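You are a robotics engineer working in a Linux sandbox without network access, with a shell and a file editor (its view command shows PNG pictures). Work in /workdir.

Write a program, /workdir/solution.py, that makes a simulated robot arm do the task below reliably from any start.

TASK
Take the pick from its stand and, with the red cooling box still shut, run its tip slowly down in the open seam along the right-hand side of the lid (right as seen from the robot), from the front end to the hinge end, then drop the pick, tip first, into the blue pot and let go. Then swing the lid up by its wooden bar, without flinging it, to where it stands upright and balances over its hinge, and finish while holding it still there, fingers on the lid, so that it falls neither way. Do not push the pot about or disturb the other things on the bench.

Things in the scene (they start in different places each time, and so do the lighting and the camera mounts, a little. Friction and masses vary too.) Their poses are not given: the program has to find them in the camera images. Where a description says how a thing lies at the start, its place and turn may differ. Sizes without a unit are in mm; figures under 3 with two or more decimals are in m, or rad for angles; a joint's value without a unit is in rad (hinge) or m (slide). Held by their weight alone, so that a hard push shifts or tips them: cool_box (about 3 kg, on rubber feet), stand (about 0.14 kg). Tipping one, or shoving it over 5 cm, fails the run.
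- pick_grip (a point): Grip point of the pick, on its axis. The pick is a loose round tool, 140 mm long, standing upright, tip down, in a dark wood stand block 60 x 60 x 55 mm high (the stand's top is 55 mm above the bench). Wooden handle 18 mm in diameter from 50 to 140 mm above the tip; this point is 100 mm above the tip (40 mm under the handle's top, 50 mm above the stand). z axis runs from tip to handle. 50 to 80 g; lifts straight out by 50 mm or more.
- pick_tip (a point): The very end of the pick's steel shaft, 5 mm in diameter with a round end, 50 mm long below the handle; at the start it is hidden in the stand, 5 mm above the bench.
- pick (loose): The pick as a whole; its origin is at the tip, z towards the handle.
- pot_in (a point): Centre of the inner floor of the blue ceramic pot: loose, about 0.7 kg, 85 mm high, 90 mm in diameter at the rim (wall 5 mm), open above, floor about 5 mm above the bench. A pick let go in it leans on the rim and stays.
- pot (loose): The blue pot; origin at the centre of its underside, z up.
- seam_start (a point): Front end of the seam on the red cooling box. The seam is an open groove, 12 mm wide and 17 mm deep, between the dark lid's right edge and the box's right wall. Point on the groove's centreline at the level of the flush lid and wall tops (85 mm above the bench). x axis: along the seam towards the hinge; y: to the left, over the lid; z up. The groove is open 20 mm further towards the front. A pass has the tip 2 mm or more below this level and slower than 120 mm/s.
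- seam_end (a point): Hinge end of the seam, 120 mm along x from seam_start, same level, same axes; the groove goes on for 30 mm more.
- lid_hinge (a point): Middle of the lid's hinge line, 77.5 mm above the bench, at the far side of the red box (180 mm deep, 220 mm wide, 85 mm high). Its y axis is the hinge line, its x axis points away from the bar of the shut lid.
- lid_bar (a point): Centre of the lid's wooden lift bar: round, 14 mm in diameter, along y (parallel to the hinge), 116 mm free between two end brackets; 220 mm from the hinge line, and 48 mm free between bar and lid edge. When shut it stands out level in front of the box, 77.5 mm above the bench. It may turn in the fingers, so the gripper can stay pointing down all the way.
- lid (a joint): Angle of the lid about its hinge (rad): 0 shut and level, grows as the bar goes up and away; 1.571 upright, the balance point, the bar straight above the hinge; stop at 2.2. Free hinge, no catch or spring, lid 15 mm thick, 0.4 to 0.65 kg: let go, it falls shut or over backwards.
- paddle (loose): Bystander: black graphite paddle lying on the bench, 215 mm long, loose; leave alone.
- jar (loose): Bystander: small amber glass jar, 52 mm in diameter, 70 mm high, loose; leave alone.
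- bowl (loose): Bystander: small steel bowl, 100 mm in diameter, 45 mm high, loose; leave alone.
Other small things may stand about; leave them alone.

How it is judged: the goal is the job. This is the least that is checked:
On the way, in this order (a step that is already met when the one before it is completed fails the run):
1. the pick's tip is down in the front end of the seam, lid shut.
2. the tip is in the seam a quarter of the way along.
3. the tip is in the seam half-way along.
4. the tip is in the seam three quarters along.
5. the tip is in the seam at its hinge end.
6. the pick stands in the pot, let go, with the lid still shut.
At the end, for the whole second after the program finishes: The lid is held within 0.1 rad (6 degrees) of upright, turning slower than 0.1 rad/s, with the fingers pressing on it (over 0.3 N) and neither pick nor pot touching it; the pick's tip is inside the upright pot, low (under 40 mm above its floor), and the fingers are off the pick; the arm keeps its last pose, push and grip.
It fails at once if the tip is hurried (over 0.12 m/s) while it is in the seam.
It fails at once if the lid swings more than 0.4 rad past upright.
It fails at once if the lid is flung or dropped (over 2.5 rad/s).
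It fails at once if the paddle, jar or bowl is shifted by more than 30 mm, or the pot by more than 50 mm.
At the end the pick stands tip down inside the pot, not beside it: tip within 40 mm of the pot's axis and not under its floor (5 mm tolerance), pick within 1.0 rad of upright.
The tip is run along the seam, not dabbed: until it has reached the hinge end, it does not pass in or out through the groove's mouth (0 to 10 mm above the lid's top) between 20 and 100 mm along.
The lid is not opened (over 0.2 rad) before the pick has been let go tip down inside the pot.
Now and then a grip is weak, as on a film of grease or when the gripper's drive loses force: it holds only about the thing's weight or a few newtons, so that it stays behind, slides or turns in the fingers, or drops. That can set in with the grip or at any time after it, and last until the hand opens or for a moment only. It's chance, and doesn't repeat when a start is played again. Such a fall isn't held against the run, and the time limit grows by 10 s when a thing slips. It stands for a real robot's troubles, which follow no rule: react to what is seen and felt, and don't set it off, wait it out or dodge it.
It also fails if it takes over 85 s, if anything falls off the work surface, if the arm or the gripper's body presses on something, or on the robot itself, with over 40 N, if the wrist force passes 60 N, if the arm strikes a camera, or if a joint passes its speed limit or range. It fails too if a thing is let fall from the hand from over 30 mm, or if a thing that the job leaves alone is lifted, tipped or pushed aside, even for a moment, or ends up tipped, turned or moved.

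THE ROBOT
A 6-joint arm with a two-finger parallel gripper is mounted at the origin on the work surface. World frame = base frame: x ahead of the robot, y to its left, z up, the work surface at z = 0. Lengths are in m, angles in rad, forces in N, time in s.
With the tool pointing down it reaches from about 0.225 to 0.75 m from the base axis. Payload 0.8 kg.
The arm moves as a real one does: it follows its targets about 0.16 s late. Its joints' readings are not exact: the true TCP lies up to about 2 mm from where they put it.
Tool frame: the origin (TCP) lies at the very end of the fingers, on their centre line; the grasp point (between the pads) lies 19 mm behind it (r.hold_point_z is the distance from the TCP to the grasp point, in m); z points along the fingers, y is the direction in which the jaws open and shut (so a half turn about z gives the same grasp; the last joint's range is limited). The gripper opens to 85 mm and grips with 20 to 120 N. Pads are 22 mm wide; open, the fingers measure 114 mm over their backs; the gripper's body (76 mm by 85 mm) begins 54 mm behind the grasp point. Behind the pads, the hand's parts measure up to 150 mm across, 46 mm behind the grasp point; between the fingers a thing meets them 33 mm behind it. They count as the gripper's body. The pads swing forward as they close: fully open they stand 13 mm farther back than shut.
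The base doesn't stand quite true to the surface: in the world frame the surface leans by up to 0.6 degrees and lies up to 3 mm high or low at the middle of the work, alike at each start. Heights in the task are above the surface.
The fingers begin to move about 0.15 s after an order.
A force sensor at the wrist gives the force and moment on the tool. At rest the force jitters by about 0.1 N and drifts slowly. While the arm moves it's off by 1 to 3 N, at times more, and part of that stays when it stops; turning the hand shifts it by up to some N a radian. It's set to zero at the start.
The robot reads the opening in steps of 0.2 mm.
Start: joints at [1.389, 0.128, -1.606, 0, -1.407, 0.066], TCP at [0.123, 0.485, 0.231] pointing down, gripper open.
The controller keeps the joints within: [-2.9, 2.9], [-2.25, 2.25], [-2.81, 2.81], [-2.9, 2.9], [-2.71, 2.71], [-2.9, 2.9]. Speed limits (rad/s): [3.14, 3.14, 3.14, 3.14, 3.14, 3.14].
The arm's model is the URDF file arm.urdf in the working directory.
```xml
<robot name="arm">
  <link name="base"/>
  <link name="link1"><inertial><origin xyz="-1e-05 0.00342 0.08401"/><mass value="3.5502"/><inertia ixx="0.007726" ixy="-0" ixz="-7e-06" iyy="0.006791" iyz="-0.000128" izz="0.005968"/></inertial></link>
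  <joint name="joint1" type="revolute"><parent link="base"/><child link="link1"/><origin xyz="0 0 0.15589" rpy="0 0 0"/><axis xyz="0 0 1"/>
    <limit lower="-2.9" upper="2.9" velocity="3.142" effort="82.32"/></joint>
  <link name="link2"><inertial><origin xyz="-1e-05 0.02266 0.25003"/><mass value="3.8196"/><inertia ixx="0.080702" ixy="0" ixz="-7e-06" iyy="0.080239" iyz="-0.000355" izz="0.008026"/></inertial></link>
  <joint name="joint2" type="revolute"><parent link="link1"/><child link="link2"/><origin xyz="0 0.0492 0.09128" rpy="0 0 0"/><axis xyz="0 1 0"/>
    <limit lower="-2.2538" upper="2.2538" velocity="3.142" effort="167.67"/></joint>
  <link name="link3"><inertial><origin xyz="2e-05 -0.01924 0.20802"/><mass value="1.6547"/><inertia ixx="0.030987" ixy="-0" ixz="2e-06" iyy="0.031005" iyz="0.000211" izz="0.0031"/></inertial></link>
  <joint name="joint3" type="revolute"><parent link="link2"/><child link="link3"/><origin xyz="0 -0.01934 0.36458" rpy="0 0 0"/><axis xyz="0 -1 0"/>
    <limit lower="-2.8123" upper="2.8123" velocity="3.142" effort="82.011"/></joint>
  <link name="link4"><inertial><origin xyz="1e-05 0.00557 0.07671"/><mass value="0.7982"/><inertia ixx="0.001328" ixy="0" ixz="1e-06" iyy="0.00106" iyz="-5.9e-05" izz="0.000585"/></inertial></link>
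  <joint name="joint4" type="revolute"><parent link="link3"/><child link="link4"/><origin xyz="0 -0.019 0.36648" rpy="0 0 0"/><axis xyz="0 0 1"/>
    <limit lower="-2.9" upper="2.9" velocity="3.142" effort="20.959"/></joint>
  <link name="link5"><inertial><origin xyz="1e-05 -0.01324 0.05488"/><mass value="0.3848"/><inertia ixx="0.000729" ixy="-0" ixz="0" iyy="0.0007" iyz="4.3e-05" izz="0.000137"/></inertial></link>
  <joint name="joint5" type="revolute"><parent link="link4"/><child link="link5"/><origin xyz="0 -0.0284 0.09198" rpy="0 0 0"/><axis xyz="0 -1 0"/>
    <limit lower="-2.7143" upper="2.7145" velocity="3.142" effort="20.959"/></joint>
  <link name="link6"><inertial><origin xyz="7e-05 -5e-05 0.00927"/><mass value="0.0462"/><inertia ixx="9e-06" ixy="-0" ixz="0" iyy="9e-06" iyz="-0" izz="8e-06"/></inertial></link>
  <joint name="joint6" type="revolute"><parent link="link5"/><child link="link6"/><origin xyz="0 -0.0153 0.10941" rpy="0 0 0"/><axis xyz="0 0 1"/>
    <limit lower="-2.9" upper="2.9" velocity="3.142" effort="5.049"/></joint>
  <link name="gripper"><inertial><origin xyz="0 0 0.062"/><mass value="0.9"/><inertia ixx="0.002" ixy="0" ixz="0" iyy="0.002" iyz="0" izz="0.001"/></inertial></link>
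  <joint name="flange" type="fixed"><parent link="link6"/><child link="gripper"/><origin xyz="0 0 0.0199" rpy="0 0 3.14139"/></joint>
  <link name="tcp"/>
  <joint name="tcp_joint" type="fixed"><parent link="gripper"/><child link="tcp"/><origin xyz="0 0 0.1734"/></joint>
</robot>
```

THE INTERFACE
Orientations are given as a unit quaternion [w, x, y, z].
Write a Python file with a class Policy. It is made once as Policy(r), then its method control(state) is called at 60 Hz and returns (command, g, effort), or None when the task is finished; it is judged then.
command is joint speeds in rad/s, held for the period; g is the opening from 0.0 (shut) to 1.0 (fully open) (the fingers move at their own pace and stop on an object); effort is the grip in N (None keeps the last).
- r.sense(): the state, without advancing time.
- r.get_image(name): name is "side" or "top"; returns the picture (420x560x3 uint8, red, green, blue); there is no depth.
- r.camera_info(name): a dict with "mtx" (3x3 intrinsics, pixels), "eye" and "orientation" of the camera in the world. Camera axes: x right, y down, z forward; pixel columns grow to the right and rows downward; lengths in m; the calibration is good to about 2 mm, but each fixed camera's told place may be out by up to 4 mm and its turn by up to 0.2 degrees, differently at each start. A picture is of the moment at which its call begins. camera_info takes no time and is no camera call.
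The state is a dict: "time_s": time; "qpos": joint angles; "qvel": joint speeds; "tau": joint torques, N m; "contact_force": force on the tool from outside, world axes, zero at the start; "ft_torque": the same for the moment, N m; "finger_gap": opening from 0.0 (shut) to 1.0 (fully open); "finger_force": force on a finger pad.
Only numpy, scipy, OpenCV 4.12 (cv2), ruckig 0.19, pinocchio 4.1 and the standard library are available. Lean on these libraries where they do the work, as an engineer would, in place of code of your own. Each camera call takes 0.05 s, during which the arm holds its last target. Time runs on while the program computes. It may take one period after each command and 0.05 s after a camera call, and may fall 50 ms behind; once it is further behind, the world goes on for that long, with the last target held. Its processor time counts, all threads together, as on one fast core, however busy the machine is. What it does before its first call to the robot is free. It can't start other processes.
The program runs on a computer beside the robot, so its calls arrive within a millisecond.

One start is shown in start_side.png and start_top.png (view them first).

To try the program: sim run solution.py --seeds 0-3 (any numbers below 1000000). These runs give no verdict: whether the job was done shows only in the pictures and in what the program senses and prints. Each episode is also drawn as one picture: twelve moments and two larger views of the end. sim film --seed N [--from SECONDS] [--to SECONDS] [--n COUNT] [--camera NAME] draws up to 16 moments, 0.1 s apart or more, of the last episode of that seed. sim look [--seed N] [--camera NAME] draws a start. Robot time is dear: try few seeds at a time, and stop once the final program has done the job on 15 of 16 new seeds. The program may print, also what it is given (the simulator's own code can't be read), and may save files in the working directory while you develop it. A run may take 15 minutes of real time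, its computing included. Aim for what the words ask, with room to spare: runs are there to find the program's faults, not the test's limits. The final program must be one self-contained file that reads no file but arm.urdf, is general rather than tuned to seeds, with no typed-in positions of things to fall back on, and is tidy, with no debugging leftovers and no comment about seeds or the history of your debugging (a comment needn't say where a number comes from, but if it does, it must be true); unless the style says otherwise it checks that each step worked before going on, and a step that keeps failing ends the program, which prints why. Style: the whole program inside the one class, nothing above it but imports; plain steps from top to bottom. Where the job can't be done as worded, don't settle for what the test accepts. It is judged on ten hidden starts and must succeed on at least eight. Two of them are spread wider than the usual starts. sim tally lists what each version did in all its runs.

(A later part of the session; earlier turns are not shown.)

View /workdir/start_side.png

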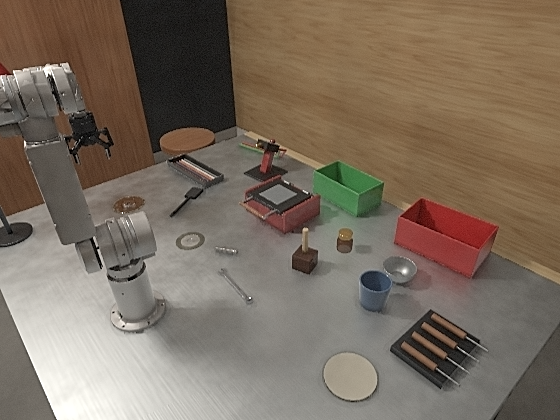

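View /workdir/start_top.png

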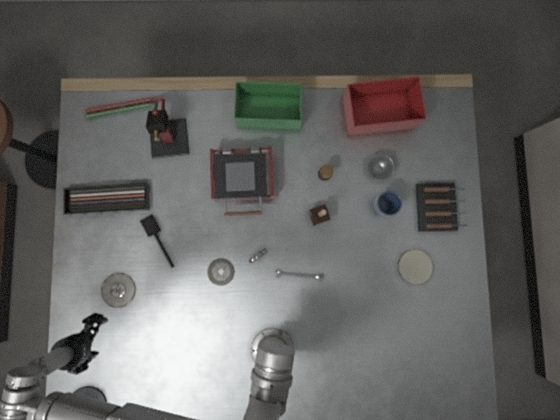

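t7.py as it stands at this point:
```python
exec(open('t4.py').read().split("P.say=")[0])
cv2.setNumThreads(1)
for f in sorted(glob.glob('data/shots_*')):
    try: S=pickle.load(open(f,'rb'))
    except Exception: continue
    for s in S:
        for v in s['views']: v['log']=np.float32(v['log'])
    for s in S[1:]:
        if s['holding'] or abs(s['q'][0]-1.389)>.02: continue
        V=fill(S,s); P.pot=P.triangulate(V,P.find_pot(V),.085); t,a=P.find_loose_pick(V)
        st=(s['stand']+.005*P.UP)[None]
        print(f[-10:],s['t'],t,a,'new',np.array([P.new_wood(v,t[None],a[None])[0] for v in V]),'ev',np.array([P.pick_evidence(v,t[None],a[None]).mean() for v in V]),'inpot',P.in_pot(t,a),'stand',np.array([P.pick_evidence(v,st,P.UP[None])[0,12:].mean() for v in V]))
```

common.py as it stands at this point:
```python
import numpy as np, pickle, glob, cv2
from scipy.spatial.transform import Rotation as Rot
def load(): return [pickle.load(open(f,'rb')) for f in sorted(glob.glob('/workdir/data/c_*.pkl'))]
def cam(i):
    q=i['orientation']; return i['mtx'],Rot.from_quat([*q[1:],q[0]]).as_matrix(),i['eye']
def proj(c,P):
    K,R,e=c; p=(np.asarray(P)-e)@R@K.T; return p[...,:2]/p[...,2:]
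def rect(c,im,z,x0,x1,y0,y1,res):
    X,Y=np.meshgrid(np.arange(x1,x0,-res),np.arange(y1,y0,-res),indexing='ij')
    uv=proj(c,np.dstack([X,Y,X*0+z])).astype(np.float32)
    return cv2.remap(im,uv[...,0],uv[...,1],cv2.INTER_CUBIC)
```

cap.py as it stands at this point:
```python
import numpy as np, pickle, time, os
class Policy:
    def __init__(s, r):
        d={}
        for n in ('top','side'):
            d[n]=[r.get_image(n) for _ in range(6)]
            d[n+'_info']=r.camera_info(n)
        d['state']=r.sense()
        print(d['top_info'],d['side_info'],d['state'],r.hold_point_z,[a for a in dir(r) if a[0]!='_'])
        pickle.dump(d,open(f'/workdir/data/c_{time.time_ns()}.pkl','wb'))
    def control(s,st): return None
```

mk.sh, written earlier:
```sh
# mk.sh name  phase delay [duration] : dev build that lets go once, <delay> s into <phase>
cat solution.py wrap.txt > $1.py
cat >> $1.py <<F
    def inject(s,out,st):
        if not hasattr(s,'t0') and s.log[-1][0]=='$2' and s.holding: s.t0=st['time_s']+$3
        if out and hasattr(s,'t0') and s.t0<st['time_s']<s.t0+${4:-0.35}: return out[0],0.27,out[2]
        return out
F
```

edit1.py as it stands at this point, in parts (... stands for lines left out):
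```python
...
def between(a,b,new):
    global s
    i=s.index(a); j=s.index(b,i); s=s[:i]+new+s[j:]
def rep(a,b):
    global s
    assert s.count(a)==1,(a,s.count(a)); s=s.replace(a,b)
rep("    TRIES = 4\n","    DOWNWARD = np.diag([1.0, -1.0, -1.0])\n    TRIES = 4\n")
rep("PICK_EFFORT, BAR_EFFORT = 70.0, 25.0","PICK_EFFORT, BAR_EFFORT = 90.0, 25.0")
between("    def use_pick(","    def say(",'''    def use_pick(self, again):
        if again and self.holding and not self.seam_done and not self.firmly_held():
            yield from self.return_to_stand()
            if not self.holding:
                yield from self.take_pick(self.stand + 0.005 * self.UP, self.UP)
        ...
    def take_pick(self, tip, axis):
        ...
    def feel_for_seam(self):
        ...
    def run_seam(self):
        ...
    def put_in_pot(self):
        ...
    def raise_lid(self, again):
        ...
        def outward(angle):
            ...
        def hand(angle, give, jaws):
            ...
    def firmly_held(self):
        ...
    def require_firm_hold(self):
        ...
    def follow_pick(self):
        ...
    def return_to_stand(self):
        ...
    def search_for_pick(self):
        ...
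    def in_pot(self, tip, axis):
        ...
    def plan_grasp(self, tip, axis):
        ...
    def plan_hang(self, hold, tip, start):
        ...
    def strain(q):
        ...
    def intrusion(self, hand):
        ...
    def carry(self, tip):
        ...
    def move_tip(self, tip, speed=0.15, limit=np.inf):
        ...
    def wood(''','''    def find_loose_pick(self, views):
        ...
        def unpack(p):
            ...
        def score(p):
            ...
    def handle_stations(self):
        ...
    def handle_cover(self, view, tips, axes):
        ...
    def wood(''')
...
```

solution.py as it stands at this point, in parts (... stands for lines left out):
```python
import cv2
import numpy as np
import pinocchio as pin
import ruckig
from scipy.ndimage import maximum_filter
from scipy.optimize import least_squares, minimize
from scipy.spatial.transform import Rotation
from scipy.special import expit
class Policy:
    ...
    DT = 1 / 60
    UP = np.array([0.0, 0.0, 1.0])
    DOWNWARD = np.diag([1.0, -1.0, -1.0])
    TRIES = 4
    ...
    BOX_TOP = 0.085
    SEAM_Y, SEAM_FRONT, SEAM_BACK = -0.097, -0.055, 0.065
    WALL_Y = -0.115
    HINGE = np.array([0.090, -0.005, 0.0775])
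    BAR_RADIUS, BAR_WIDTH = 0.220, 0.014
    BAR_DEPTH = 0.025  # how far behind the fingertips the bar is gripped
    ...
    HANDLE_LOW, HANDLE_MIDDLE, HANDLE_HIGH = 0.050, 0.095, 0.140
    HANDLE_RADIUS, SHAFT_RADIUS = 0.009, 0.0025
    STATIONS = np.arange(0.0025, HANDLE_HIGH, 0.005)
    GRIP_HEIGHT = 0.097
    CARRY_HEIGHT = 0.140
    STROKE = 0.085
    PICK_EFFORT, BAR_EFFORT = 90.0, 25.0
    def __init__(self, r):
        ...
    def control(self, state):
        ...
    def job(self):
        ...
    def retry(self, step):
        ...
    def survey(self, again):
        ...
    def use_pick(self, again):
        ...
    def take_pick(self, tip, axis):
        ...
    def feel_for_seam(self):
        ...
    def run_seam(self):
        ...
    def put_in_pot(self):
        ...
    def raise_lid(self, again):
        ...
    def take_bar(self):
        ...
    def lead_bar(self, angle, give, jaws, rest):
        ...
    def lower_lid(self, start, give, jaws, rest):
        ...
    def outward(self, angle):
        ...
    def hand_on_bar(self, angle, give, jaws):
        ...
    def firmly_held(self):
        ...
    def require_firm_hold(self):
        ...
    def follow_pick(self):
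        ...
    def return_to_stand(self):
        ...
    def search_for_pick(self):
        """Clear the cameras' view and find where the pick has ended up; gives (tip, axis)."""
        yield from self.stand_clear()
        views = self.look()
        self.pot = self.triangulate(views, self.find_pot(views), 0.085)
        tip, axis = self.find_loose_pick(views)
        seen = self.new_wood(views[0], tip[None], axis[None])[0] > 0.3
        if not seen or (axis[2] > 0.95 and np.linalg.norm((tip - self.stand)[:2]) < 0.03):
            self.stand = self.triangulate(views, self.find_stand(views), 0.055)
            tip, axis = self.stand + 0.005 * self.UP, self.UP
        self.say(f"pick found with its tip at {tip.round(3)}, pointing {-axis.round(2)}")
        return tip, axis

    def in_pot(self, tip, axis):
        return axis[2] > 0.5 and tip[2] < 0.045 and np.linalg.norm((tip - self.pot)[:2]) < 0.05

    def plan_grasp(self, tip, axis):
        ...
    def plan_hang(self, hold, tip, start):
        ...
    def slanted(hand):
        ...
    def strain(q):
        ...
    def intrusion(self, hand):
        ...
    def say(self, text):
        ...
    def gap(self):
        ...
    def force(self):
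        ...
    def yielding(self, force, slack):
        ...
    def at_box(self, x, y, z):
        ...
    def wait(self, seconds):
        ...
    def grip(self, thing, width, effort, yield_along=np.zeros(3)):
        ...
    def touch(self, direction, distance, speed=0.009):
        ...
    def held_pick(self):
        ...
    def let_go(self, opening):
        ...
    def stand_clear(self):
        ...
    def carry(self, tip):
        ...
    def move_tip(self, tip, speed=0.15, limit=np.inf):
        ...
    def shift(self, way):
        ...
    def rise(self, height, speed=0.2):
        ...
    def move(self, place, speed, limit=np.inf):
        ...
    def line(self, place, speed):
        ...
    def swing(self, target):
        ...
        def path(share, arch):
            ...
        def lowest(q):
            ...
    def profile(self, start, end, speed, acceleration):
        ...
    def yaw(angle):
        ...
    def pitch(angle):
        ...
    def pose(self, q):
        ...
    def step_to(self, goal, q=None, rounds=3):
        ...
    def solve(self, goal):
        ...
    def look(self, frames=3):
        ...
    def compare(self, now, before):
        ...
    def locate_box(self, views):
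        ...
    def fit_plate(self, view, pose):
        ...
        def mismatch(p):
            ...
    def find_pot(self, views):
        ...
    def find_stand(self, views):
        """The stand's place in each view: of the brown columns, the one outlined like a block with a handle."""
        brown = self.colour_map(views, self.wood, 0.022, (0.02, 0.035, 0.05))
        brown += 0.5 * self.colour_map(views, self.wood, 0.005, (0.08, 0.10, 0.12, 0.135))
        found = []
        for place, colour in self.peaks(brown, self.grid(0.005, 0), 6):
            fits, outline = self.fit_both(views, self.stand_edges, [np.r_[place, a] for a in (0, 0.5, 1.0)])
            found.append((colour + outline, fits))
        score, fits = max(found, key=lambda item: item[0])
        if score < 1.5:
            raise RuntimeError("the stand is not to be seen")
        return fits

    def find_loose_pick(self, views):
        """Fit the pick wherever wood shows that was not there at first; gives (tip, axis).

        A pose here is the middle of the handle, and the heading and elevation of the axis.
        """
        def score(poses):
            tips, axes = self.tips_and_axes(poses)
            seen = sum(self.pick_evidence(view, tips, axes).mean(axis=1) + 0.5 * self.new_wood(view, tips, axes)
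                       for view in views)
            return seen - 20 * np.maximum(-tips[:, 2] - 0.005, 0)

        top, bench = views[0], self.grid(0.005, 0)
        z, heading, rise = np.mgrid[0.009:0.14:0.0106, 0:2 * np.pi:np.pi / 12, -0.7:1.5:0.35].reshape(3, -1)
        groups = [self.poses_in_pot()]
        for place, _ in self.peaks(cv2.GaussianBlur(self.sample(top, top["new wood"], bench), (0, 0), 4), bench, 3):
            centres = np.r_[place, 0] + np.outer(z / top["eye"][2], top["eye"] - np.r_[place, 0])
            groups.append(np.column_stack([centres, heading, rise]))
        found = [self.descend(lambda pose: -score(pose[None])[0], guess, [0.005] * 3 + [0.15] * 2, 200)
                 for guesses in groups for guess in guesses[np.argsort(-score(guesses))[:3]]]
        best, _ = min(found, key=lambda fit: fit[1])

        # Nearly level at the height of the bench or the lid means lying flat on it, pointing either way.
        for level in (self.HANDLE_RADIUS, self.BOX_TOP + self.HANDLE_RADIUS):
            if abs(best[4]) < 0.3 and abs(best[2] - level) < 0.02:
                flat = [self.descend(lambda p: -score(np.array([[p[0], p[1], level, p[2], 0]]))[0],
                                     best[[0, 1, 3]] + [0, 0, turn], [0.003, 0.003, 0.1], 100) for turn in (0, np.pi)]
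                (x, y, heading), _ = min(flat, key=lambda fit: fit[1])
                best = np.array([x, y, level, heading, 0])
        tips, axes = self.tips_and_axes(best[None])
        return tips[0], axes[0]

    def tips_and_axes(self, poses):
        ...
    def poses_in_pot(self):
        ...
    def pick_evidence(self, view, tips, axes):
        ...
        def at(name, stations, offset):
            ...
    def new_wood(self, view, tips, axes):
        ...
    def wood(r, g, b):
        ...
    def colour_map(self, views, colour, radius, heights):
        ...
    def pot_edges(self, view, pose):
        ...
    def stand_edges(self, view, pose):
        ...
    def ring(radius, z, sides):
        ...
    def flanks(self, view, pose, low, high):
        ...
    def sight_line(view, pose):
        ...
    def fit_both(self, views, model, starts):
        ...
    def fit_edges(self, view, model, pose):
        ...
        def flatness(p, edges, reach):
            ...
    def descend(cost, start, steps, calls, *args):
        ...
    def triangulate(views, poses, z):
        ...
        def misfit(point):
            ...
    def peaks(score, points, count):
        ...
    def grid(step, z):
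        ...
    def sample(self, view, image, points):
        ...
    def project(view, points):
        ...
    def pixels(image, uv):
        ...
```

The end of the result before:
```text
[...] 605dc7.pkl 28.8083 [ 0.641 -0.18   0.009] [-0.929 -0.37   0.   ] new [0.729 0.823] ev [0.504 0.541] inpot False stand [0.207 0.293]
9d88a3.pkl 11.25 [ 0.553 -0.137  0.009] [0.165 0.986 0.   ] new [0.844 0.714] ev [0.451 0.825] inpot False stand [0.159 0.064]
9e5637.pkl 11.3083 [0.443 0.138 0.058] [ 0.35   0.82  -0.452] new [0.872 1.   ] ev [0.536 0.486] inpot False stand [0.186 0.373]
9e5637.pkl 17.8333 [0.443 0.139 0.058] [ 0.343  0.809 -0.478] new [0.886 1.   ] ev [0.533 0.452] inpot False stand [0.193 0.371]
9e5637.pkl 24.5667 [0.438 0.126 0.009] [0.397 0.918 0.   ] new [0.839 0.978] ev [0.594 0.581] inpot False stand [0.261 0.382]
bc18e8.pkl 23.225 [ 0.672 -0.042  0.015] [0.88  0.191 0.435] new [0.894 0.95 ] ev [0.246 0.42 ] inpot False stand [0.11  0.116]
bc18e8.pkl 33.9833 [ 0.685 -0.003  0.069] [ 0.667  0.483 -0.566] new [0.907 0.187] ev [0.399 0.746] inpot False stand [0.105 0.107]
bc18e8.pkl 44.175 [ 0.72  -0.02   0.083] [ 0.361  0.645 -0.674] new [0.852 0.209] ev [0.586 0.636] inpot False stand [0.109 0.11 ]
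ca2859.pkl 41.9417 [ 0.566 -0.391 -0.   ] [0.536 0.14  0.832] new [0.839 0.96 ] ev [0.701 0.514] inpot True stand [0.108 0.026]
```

```bash
cd /workdir; cat > edit8.py <<'E'
exec(open('edit1.py').read().split('rep("    TRIES')[0])
between("        top, bench = views[0], self.grid(0.005, 0)","        tips, axes = self.tips_and_axes(best[None])",'''        def refine(guess, free):
            def cost(change):
                pose = guess.copy()
                pose[free] += change
                return -score(pose[None])[0]

            steps = np.array([0.005, 0.005, 0.005, 0.15, 0.15])[free]
            change, worst = self.descend(cost, 0 * steps, steps, 40 * len(free))
            guess[free] += change
            return -worst, guess

        def best_of(guesses):
            return guesses[score(guesses).argmax()]

        top, bench = views[0], self.grid(0.005, 0)
        headings = np.arange(0, 2 * np.pi, np.pi / 12)
        found = [refine(best_of(self.poses_in_pot()), [0, 1, 2, 3, 4])]
        for place, _ in self.peaks(cv2.GaussianBlur(self.sample(top, top["new wood"], bench), (0, 0), 4), bench, 3):
            def on_ray(heights, rises):
                z, heading, rise = np.reshape(np.meshgrid(heights, headings, rises), (3, -1))
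                centres = np.r_[place, 0] + np.outer(z / top["eye"][2], top["eye"] - np.r_[place, 0])
                return np.column_stack([centres, heading, rise])

            found.append(refine(best_of(on_ray(np.arange(0.02, 0.14, 0.01), [0.3, 0.6, 0.9, 1.2])), [0, 1, 2, 3, 4]))
            # Lying flat on the bench or the lid is likelier than being propped up, so it gets a head start.
            for level in (self.HANDLE_RADIUS, self.BOX_TOP + self.HANDLE_RADIUS):
                guess = best_of(on_ray([level], [0.0]))
                for turn in (0, np.pi):
                    fit, pose = refine(guess + [0, 0, 0, turn, 0], [0, 1, 3])
                    found.append((fit + 0.2, pose))
        _, best = max(found, key=lambda fit: fit[0])
''')
between("        tip, axis = self.find_loose_pick(views)","        self.say(f\"pick found",'''        self.stand = self.triangulate(views, self.find_stand(views), 0.055)
        tip, axis = self.stand + 0.005 * self.UP, self.UP
        on_handle = self.STATIONS > self.HANDLE_LOW + 0.01
        if sum(self.pick_evidence(view, tip[None], axis[None])[0, on_handle].mean() for view in views) < 0.8:
            tip, axis = self.find_loose_pick(views)
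            if self.new_wood(views[0], tip[None], axis[None])[0] < 0.3:
                raise RuntimeError("the pick is not to be seen")
''')
open('solution.py','w').write(s)
E
python3 edit8.py; python3 t7.py; cat > t8.py <<'E'
from common import *
from solution import Policy
import time
np.set_printoptions(precision=3,suppress=True,linewidth=200); cv2.setNumThreads(1)
class R:
    def __init__(s,d): s.d=d; s.k=0
    def camera_info(s,n): return s.d[n+'_info']
    def get_image(s,n): s.k+=1; return s.d[n][s.k%6]
    def sense(s): return s.d['state']
for d in load():
    P=Policy(R(d)); P.say=lambda t:None; list(P.survey(False)); V=P.look(); f=P.find_stand(V); st=P.triangulate(V,f,.055)
    print(P.box[:2],P.stand[:2],(st-P.stand)*1e3,(f[0]-f[1])[:2]*1e3,np.array([P.pick_evidence(v,(st+.005*P.UP)[None],P.UP[None])[0,12:].mean() for v in V]))
E
python3 t8.py
```

```text
3bb033.pkl 27.6 [ 0.876 -0.274  0.052] [-0.743 -0.351  0.57 ] new [0.176 0.575] ev [0.113 0.671] inpot False stand [0.878 0.847]
3ec6ec.pkl 42.85 [ 0.576 -0.403 -0.001] [0.38  0.422 0.823] new [0.916 0.959] ev [0.749 0.468] inpot True stand [0.09  0.021]
4d2b44.pkl 11.75 [ 0.482 -0.017  0.009] [-0.917 -0.398  0.   ] new [0.848 0.917] ev [0.492 0.603] inpot False stand [0.142 0.04 ]
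4d2b44.pkl 24.6167 [ 0.486 -0.011  0.009] [-0.912 -0.409  0.   ] new [0.887 0.926] ev [0.419 0.598] inpot False stand [0.146 0.042]
4d2b44.pkl 62.15 [ 0.497 -0.254  0.008] [0.021 0.009 1.   ] new [0.464 0.686] ev [0.387 0.543] inpot True stand [0.137 0.045]
51fc5b.pkl 14.2667 [ 0.318 -0.076  0.009] [0.831 0.557 0.   ] new [0.736 0.852] ev [0.416 0.64 ] inpot False stand [0.054 0.092]
51fc5b.pkl 22.0583 [ 0.318 -0.076  0.009] [0.832 0.555 0.   ] new [0.734 0.856] ev [0.415 0.652] inpot False stand [0.065 0.091]
51fc5b.pkl 29.7167 [ 0.322 -0.073  0.009] [0.834 0.551 0.   ] new [0.696 0.83 ] ev [0.385 0.656] inpot False stand [0.055 0.093]
605dc7.pkl 28.8083 [ 0.641 -0.18   0.009] [-0.929 -0.371  0.   ] new [0.733 0.827] ev [0.504 0.539] inpot False stand [0.207 0.293]
9d88a3.pkl 11.25 [ 0.553 -0.137  0.009] [0.163 0.987 0.   ] new [0.844 0.719] ev [0.452 0.813] inpot False stand [0.159 0.064]
9e5637.pkl 11.3083 [0.438 0.126 0.009] [0.395 0.919 0.   ] new [0.84  0.978] ev [0.602 0.582] inpot False stand [0.186 0.373]
9e5637.pkl 17.8333 [0.438 0.126 0.009] [0.396 0.918 0.   ] new [0.847 0.98 ] ev [0.594 0.575] inpot False stand [0.193 0.371]
9e5637.pkl 24.5667 [0.437 0.123 0.009] [0.364 0.931 0.   ] new [0.821 0.987] ev [0.533 0.642] inpot False stand [0.261 0.382]
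bc18e8.pkl 23.225 [ 0.671 -0.041  0.015] [0.894 0.177 0.411] new [0.89 0.99] ev [0.25  0.423] inpot False stand [0.11  0.116]
bc18e8.pkl 33.9833 [0.755 0.044 0.009] [-0.296 -0.08   0.952] new [0.866 0.   ] ev [0.878 0.163] inpot False stand [0.105 0.107]
bc18e8.pkl 44.175 [0.757 0.045 0.002] [-0.301 -0.102  0.948] new [0.873 0.   ] ev [0.85  0.198] inpot False stand [0.109 0.11 ]
ca2859.pkl 41.9417 [ 0.57  -0.389  0.   ] [0.517 0.128 0.846] new [0.835 0.95 ] ev [0.683 0.53 ] inpot True stand [0.108 0.026]
[0.6   0.027] [ 0.439 -0.441] [0.034 0.37  0.   ] [-0.649  0.21 ] [0.859 0.699]
[0.596 0.109] [ 0.471 -0.479] [0.188 0.248 0.   ] [2.153 2.24 ] [0.896 0.748]
[0.622 0.139] [ 0.527 -0.332] [-0.144 -1.116  0.   ] [1.325 4.601] [0.951 0.75 ]
[0.572 0.098] [ 0.38  -0.271] [-0.372 -0.909  0.   ] [1.485 2.955] [0.931 0.84 ]
[0.587 0.071] [ 0.525 -0.115] [-0.032  0.083  0.   ] [0.286 1.428] [0.904 0.907]
[0.484 0.217] [ 0.378 -0.439] [-0.012 -0.854  0.   ] [1.262 0.487] [0.912 0.877]
[0.566 0.088] [ 0.434 -0.403] [-0.344 -1.373  0.   ] [2.017 2.211] [0.679 0.598]
[0.535 0.169] [ 0.421 -0.264] [ 0.    -0.082  0.   ] [0.454 1.437] [0.815 0.785]
[0.507 0.208] [ 0.469 -0.256] [ 0.002 -0.716  0.   ] [0.888 2.206] [0.902 0.624]
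[0.609 0.06 ] [ 0.447 -0.32 ] [0.052 0.232 0.   ] [-0.464  1.447] [0.895 0.68 ]
[0.526 0.137] [ 0.456 -0.388] [-0.04  -1.352  0.   ] [1.115 3.557] [0.908 0.568]
[0.596 0.033] [ 0.45  -0.246] [-0.379 -0.974  0.   ] [1.696 2.243] [0.905 0.825]
[0.543 0.131] [ 0.531 -0.285] [-0.183 -0.051  0.   ] [0.608 3.189] [0.338 0.687]
[0.553 0.058] [ 0.47  -0.137] [-0.012  0.13   0.   ] [1.146 0.203] [0.862 0.839]
[0.539 0.117] [ 0.598 -0.15 ] [ 0.098 -0.074  0.   ] [0.496 2.549] [0.482 0.566]
[0.607 0.12 ] [ 0.522 -0.17 ] [-0.018 -0.191  0.   ] [0.056 2.559] [0.275 0.704]
[0.561 0.019] [ 0.426 -0.31 ] [-0.293 -0.539  0.   ] [1.219 2.408] [0.538 0.734]
[0.602 0.104] [ 0.581 -0.205] [ 0.184 -0.426  0.   ] [2.584 0.328] [0.891 0.616]
[0.54  0.121] [ 0.363 -0.341] [-0.352 -1.021  0.   ] [1.505 3.726] [0.807 0.639]
[0.485 0.25 ] [ 0.382 -0.28 ] [-0.085 -0.74   0.   ] [1.387 4.553] [0.672 0.662]
[ 0.585 -0.054] [ 0.429 -0.371] [-0.05  -0.209  0.   ] [-0.297  0.915] [0.395 0.621]
[0.569 0.053] [ 0.552 -0.189] [0.018 0.429 0.   ] [ 0.542 -0.407] [0.798 0.933]
[0.622 0.047] [ 0.473 -0.118] [-0.375 -0.268  0.   ] [2.103 2.295] [0.916 0.416]
[0.586 0.059] [ 0.599 -0.165] [-0.035 -0.137  0.   ] [-0.962  1.777] [0.513 0.772]
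```

```bash
cd /workdir; cat > edit9.py <<'E'
exec(open('edit1.py').read().split('rep("    TRIES')[0])
between("        self.stand = self.triangulate(views, self.find_stand(views), 0.055)\n        tip","            tip, axis = self.find_loose",'''        fits, _, handle = self.fit_stand(views, self.stand[:2])
        self.stand = self.triangulate(views, fits, 0.055)
        tip, axis = self.stand + 0.005 * self.UP, self.UP
        if handle < 0.8:
''')
between("            fits, outline = self.fit_both(views, self.stand_edges","    def find_loose_pick(",'''            fits, outline, handle = self.fit_stand(views, place)
            found.append((colour + outline + handle, fits))
        score, fits = max(found, key=lambda item: item[0])
        if score < 2.0:
            raise RuntimeError("the stand is not to be seen")
        return fits

    def fit_stand(self, views, place):
        """Gives (each view's pose of the stand, its outline's contrast, how plainly a handle stands in it)."""
        fits, outline = self.fit_both(views, self.stand_edges, [np.r_[place, angle] for angle in (0, 0.5, 1.0)])
        above_block = self.STATIONS > self.HANDLE_LOW + 0.01
        handle = sum(self.pick_evidence(view, np.array([[*fit[:2], 0.005]]), self.UP[None])[0, above_block].mean()
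                     for view, fit in zip(views, fits))
        return fits, outline, handle

''')
open('solution.py','w').write(s)
E
python3 edit9.py
cat solution.py wrap.txt > ib.py; cat >> ib.py <<'E'
    def lead_bar(s,angle,*a):   # as if the bar slid 14 mm down the pads early in the swing
        s.sag=getattr(s,'sag',0)
        if angle>.1 and s.sag<.014: s.sag+=.0005; s.box=s.box-.0005*s.UP
        return (yield from super().lead_bar(angle,*a))
E
sh mk.sh ia feel_f.carry 1.1
sim run ib.py --seeds 17 > ib.out & sim run ia.py --seeds 14 > ia.out & sim run cap.py --seeds 100-139 | grep -c ran; wait; cat ia.out ib.out
cat > t9.py <<'E'
exec(open('t8.py').read().split("for d in load")[0])
T=[]
for d in load():
    P=Policy(R(d)); P.say=lambda t:None; L=[]; fs=P.fit_stand
    def spy(v,p): o=fs(v,p); L.append((o[1]+o[2],o[2],o[0][0][:2])); return o
    P.fit_stand=spy; list(P.survey(False)); L.sort(key=lambda x:-x[0]); o=[l for l in L if np.linalg.norm(l[2]-P.stand[:2])>.03]
    h=P.at_box(*P.HINGE); print(P.box[:2],round(P.box_yaw,2),round(np.hypot(*h[:2]),3),P.pot[:2],P.stand[:2],np.round([L[0][0],L[0][1],o[0][0]],2))
    v=P.look()[0]; im=np.mean(d['top'],0).astype(np.uint8)[...,::-1].copy()
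    for p in(P.at_box(-.13,-.005,.0775),P.at_box(-.055,-.097,.085),P.at_box(.065,-.097,.085),P.pot+[0,0,.085],P.stand+[0,0,.145]): cv2.circle(im,tuple(np.round(P.project(v,p)).astype(int)),1,(0,255,0),-1)
    T.append(im[120:270,160:450])
T=T[24:]; cv2.imwrite('fit.png',cv2.resize(np.vstack([np.hstack(T[i:i+5]) for i in range(0,40,5)]),None,fx=1.35,fy=1.35))
E
python3 t9.py
```

View /workdir/fit.png

```text
40
seed 14: ran (41.88 s, 1.87 s of it while the program computed)
  peaks (forces smoothed over 0.04 s; joint_speed as a share of its limit): {'wrist_N': 7.19, 'joint_speed': 0.41}
  printed:
    id da6828
      0.0 s  box at [0.539 0.117] turned 0.182, pot at [ 0.507 -0.245], stand at [ 0.598 -0.15 ]
      7.2 s  pick lifted
      8.9 s  use_pick: the pick slipped out of the fingers
     11.9 s  pick found with its tip at [0.351 0.139 0.094], pointing [-0.86  0.51 -0.  ]
     21.5 s  pick lifted
     28.5 s  use_pick: the tip did not meet the lid
     34.4 s  use_pick: the tip did not meet the lid
     40.3 s  use_pick: the tip did not meet the lid
     40.6 s  giving up: use_pick failed 4 times
seed 14 drawn, picture: /workdir/pics/film_51_14.png
1 run
seed 17: ran (60.89 s, 0.92 s of it while the program computed)
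  peaks (forces smoothed over 0.04 s; joint_speed as a share of its limit): {'wrist_N': 55.32, 'joint_speed': 0.41}
  printed:
    id 6a4381
      0.0 s  box at [0.602 0.104] turned -0.069, pot at [ 0.561 -0.425], stand at [ 0.581 -0.205]
      7.2 s  pick lifted
     15.9 s  touch corrects the seam by 1.4 mm up, -1.8 mm left
     24.0 s  seam run; its floor felt 16.7 mm down at the hinge end
     31.8 s  pick left in the pot
     43.9 s  raise_lid: the bar has slid in the fingers
     59.6 s  done: seam run, pick in the pot, lid held upright
seed 17 drawn, picture: /workdir/pics/film_46_17.png
1 run
[0.6   0.027] -0.24 0.686 [ 0.512 -0.241] [ 0.439 -0.441] [3.48 1.57 2.19]
[0.596 0.109] 0.22 0.696 [ 0.473 -0.214] [ 0.471 -0.479] [3.37 1.66 1.96]
[0.622 0.139] -0.25 0.717 [ 0.42  -0.186] [ 0.527 -0.332] [3.71 1.79 2.34]
[0.572 0.098] -0.21 0.663 [ 0.576 -0.169] [ 0.38  -0.271] [3.73 1.78 2.7 ]
[0.587 0.071] -0.21 0.675 [ 0.435 -0.265] [ 0.525 -0.115] [3.4  1.79 2.49]
[0.484 0.217] -0.2 0.603 [ 0.554 -0.182] [ 0.378 -0.439] [3.79 1.79 2.31]
[0.566 0.088] -0.06 0.66 [ 0.466 -0.111] [ 0.434 -0.403] [2.8  1.27 2.52]
[0.535 0.169] 0.14 0.649 [ 0.405 -0.382] [ 0.421 -0.264] [3.22 1.6  2.12]
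[0.507 0.208] -0.13 0.625 [ 0.399 -0.428] [ 0.469 -0.256] [3.28 1.52 2.54]
[0.609 0.06 ] 0.05 0.702 [ 0.367 -0.226] [ 0.447 -0.32 ] [3.21 1.55 1.92]
[0.526 0.137] -0.12 0.627 [ 0.436 -0.247] [ 0.456 -0.388] [3.14 1.53 2.17]
[0.596 0.033] -0.23 0.683 [ 0.592 -0.379] [ 0.45  -0.246] [3.12 1.71 2.24]
[0.543 0.131] -0.16 0.641 [ 0.385 -0.159] [ 0.531 -0.285] [2.55 1.04 1.84]
[0.553 0.058] -0.12 0.643 [ 0.507 -0.459] [ 0.47  -0.137] [3.35 1.69 2.07]
[0.539 0.117] 0.18 0.642 [ 0.507 -0.244] [ 0.598 -0.15 ] [2.54 1.07 2.35]
[0.607 0.12 ] 0.08 0.708 [ 0.418 -0.326] [ 0.522 -0.17 ] [2.57 0.97 1.73]
[0.561 0.019] -0.18 0.648 [ 0.533 -0.226] [ 0.426 -0.31 ] [3.1  1.25 1.84]
[0.602 0.104] -0.07 0.698 [ 0.561 -0.425] [ 0.581 -0.205] [2.96 1.56 2.17]
[0.54  0.121] -0.21 0.635 [ 0.532 -0.149] [ 0.363 -0.341] [3.03 1.5  2.58]
[0.485 0.25 ] -0.22 0.615 [ 0.459 -0.444] [ 0.382 -0.28 ] [3.06 1.3  1.89]
[ 0.585 -0.054] -0.15 0.677 [ 0.538 -0.328] [ 0.429 -0.371] [2.4  1.02 1.82]
[0.569 0.053] -0.2 0.657 [ 0.53  -0.417] [ 0.552 -0.189] [3.89 1.73 2.31]
[0.622 0.047] 0.05 0.713 [ 0.401 -0.454] [ 0.473 -0.118] [2.75 1.34 1.92]
[0.586 0.059] -0.19 0.674 [ 0.477 -0.311] [ 0.599 -0.165] [2.99 1.24 2.46]
[0.573 0.068] 0.05 0.666 [ 0.416 -0.393] [ 0.409 -0.179] [3.28 1.66 2.25]
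[0.535 0.174] 0.24 0.652 [ 0.472 -0.181] [0.781 0.396] [2.65 1.33 2.31]
[ 0.627 -0.002] -0.23 0.714 [ 0.374 -0.381] [ 0.545 -0.314] [3.01 1.44 1.92]
[0.557 0.067] 0.18 0.651 [ 0.393 -0.327] [ 0.539 -0.27 ] [3.23 1.52 2.51]
[0.628 0.111] 0.01 0.726 [ 0.489 -0.458] [ 0.525 -0.201] [3.93 1.84 2.22]
[0.541 0.18 ] -0.19 0.648 [ 0.482 -0.111] [ 0.56  -0.292] [3.27 1.63 2.42]
[0.607 0.074] -0.01 0.7 [ 0.456 -0.14 ] [ 0.569 -0.296] [3.13 1.46 2.62]
[0.617 0.045] -0.02 0.708 [ 0.448 -0.377] [ 0.573 -0.151] [3.75 1.91 2.51]
[0.617 0.03 ] -0.07 0.707 [ 0.44  -0.464] [ 0.543 -0.273] [4.15 1.74 2.51]
[0.492 0.231] -0.16 0.617 [ 0.377 -0.28 ] [ 0.535 -0.104] [3.46 1.82 2.38]
[0.627 0.014] -0.0 0.717 [ 0.517 -0.282] [ 0.393 -0.396] [2.67 0.97 2.25]
[0.53  0.144] -0.16 0.631 [ 0.414 -0.266] [ 0.509 -0.441] [2.8  1.37 2.18]
[0.504 0.211] -0.24 0.618 [ 0.509 -0.151] [ 0.497 -0.344] [4.08 1.79 2.36]
[0.522 0.169] -0.17 0.628 [ 0.526 -0.171] [ 0.434 -0.309] [2.89 1.38 2.35]
[0.588 0.132] -0.2 0.684 [ 0.384 -0.251] [ 0.343 -0.365] [3.62 1.77 2.47]
[0.564 0.054] 0.16 0.657 [ 0.49  -0.415] [ 0.39  -0.232] [3.56 1.7  2.5 ]
[0.55  0.101] 0.23 0.649 [ 0.587 -0.148] [ 0.499 -0.303] [2.78 1.3  2.05]
[0.478 0.235] -0.24 0.602 [ 0.458 -0.383] [ 0.421 -0.182] [2.47 1.1  2.38]
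[0.593 0.066] -0.15 0.683 [ 0.396 -0.292] [ 0.541 -0.261] [3.16 1.62 2.2 ]
[0.562 0.164] -0.18 0.665 [ 0.478 -0.322] [ 0.438 -0.205] [3.19 1.34 2.45]
[ 0.548 -0.025] 0.08 0.639 [ 0.502 -0.237] [ 0.4   -0.306] [3.15 1.54 2.16]
[0.567 0.01 ] -0.14 0.655 [ 0.534 -0.25 ] [ 0.498 -0.391] [3.45 1.51 1.93]
[0.591 0.1  ] -0.15 0.684 [ 0.536 -0.111] [ 0.579 -0.298] [3.66 1.69 2.31]
[0.588 0.024] 0.04 0.678 [ 0.509 -0.463] [ 0.447 -0.2  ] [3.37 1.57 2.01]
[0.586 0.212] 0.12 0.71 [ 0.55  -0.285] [ 0.619 -0.123] [3.34 1.64 2.42]
[0.566 0.072] 0.2 0.661 [ 0.406 -0.163] [ 0.463 -0.322] [3.63 1.61 2.03]
[0.535 0.217] -0.16 0.653 [ 0.523 -0.388] [ 0.527 -0.155] [3.21 1.61 2.04]
[0.586 0.109] 0.24 0.686 [ 0.389 -0.316] [ 0.53  -0.267] [3.35 1.54 2.62]
[0.594 0.023] -0.05 0.684 [ 0.563 -0.446] [ 0.518 -0.326] [3.29 1.62 2.3 ]
[0.547 0.071] -0.04 0.64 [ 0.516 -0.226] [ 0.471 -0.347] [2.94 1.53 2.38]
[ 0.571 -0.03 ] -0.07 0.661 [ 0.557 -0.282] [ 0.405 -0.388] [2.64 1.22 2.25]
[0.623 0.023] -0.18 0.71 [ 0.463 -0.328] [ 0.535 -0.149] [3.6  1.88 2.61]
[0.533 0.139] 0.19 0.641 [ 0.491 -0.228] [ 0.6   -0.307] [3.4  1.64 2.6 ]
[0.561 0.164] 0.14 0.673 [ 0.466 -0.167] [0.777 0.386] [2.54 1.2  2.4 ]
[0.556 0.143] 0.04 0.661 [ 0.463 -0.11 ] [ 0.363 -0.304] [3.18 1.66 2.3 ]
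[0.599 0.102] 0.25 0.697 [ 0.504 -0.47 ] [ 0.487 -0.151] [3.45 1.74 2.49]
[0.615 0.056] -0.07 0.706 [ 0.413 -0.335] [ 0.522 -0.176] [3.08 1.53 2.53]
[0.562 0.09 ] 0.06 0.659 [ 0.596 -0.156] [ 0.349 -0.371] [3.06 1.47 2.49]
[0.55  0.153] 0.22 0.66 [ 0.488 -0.243] [ 0.388 -0.434] [3.36 1.57 2.28]
[0.585 0.121] -0.21 0.679 [ 0.407 -0.419] [ 0.476 -0.197] [3.35 1.59 2.43]
```

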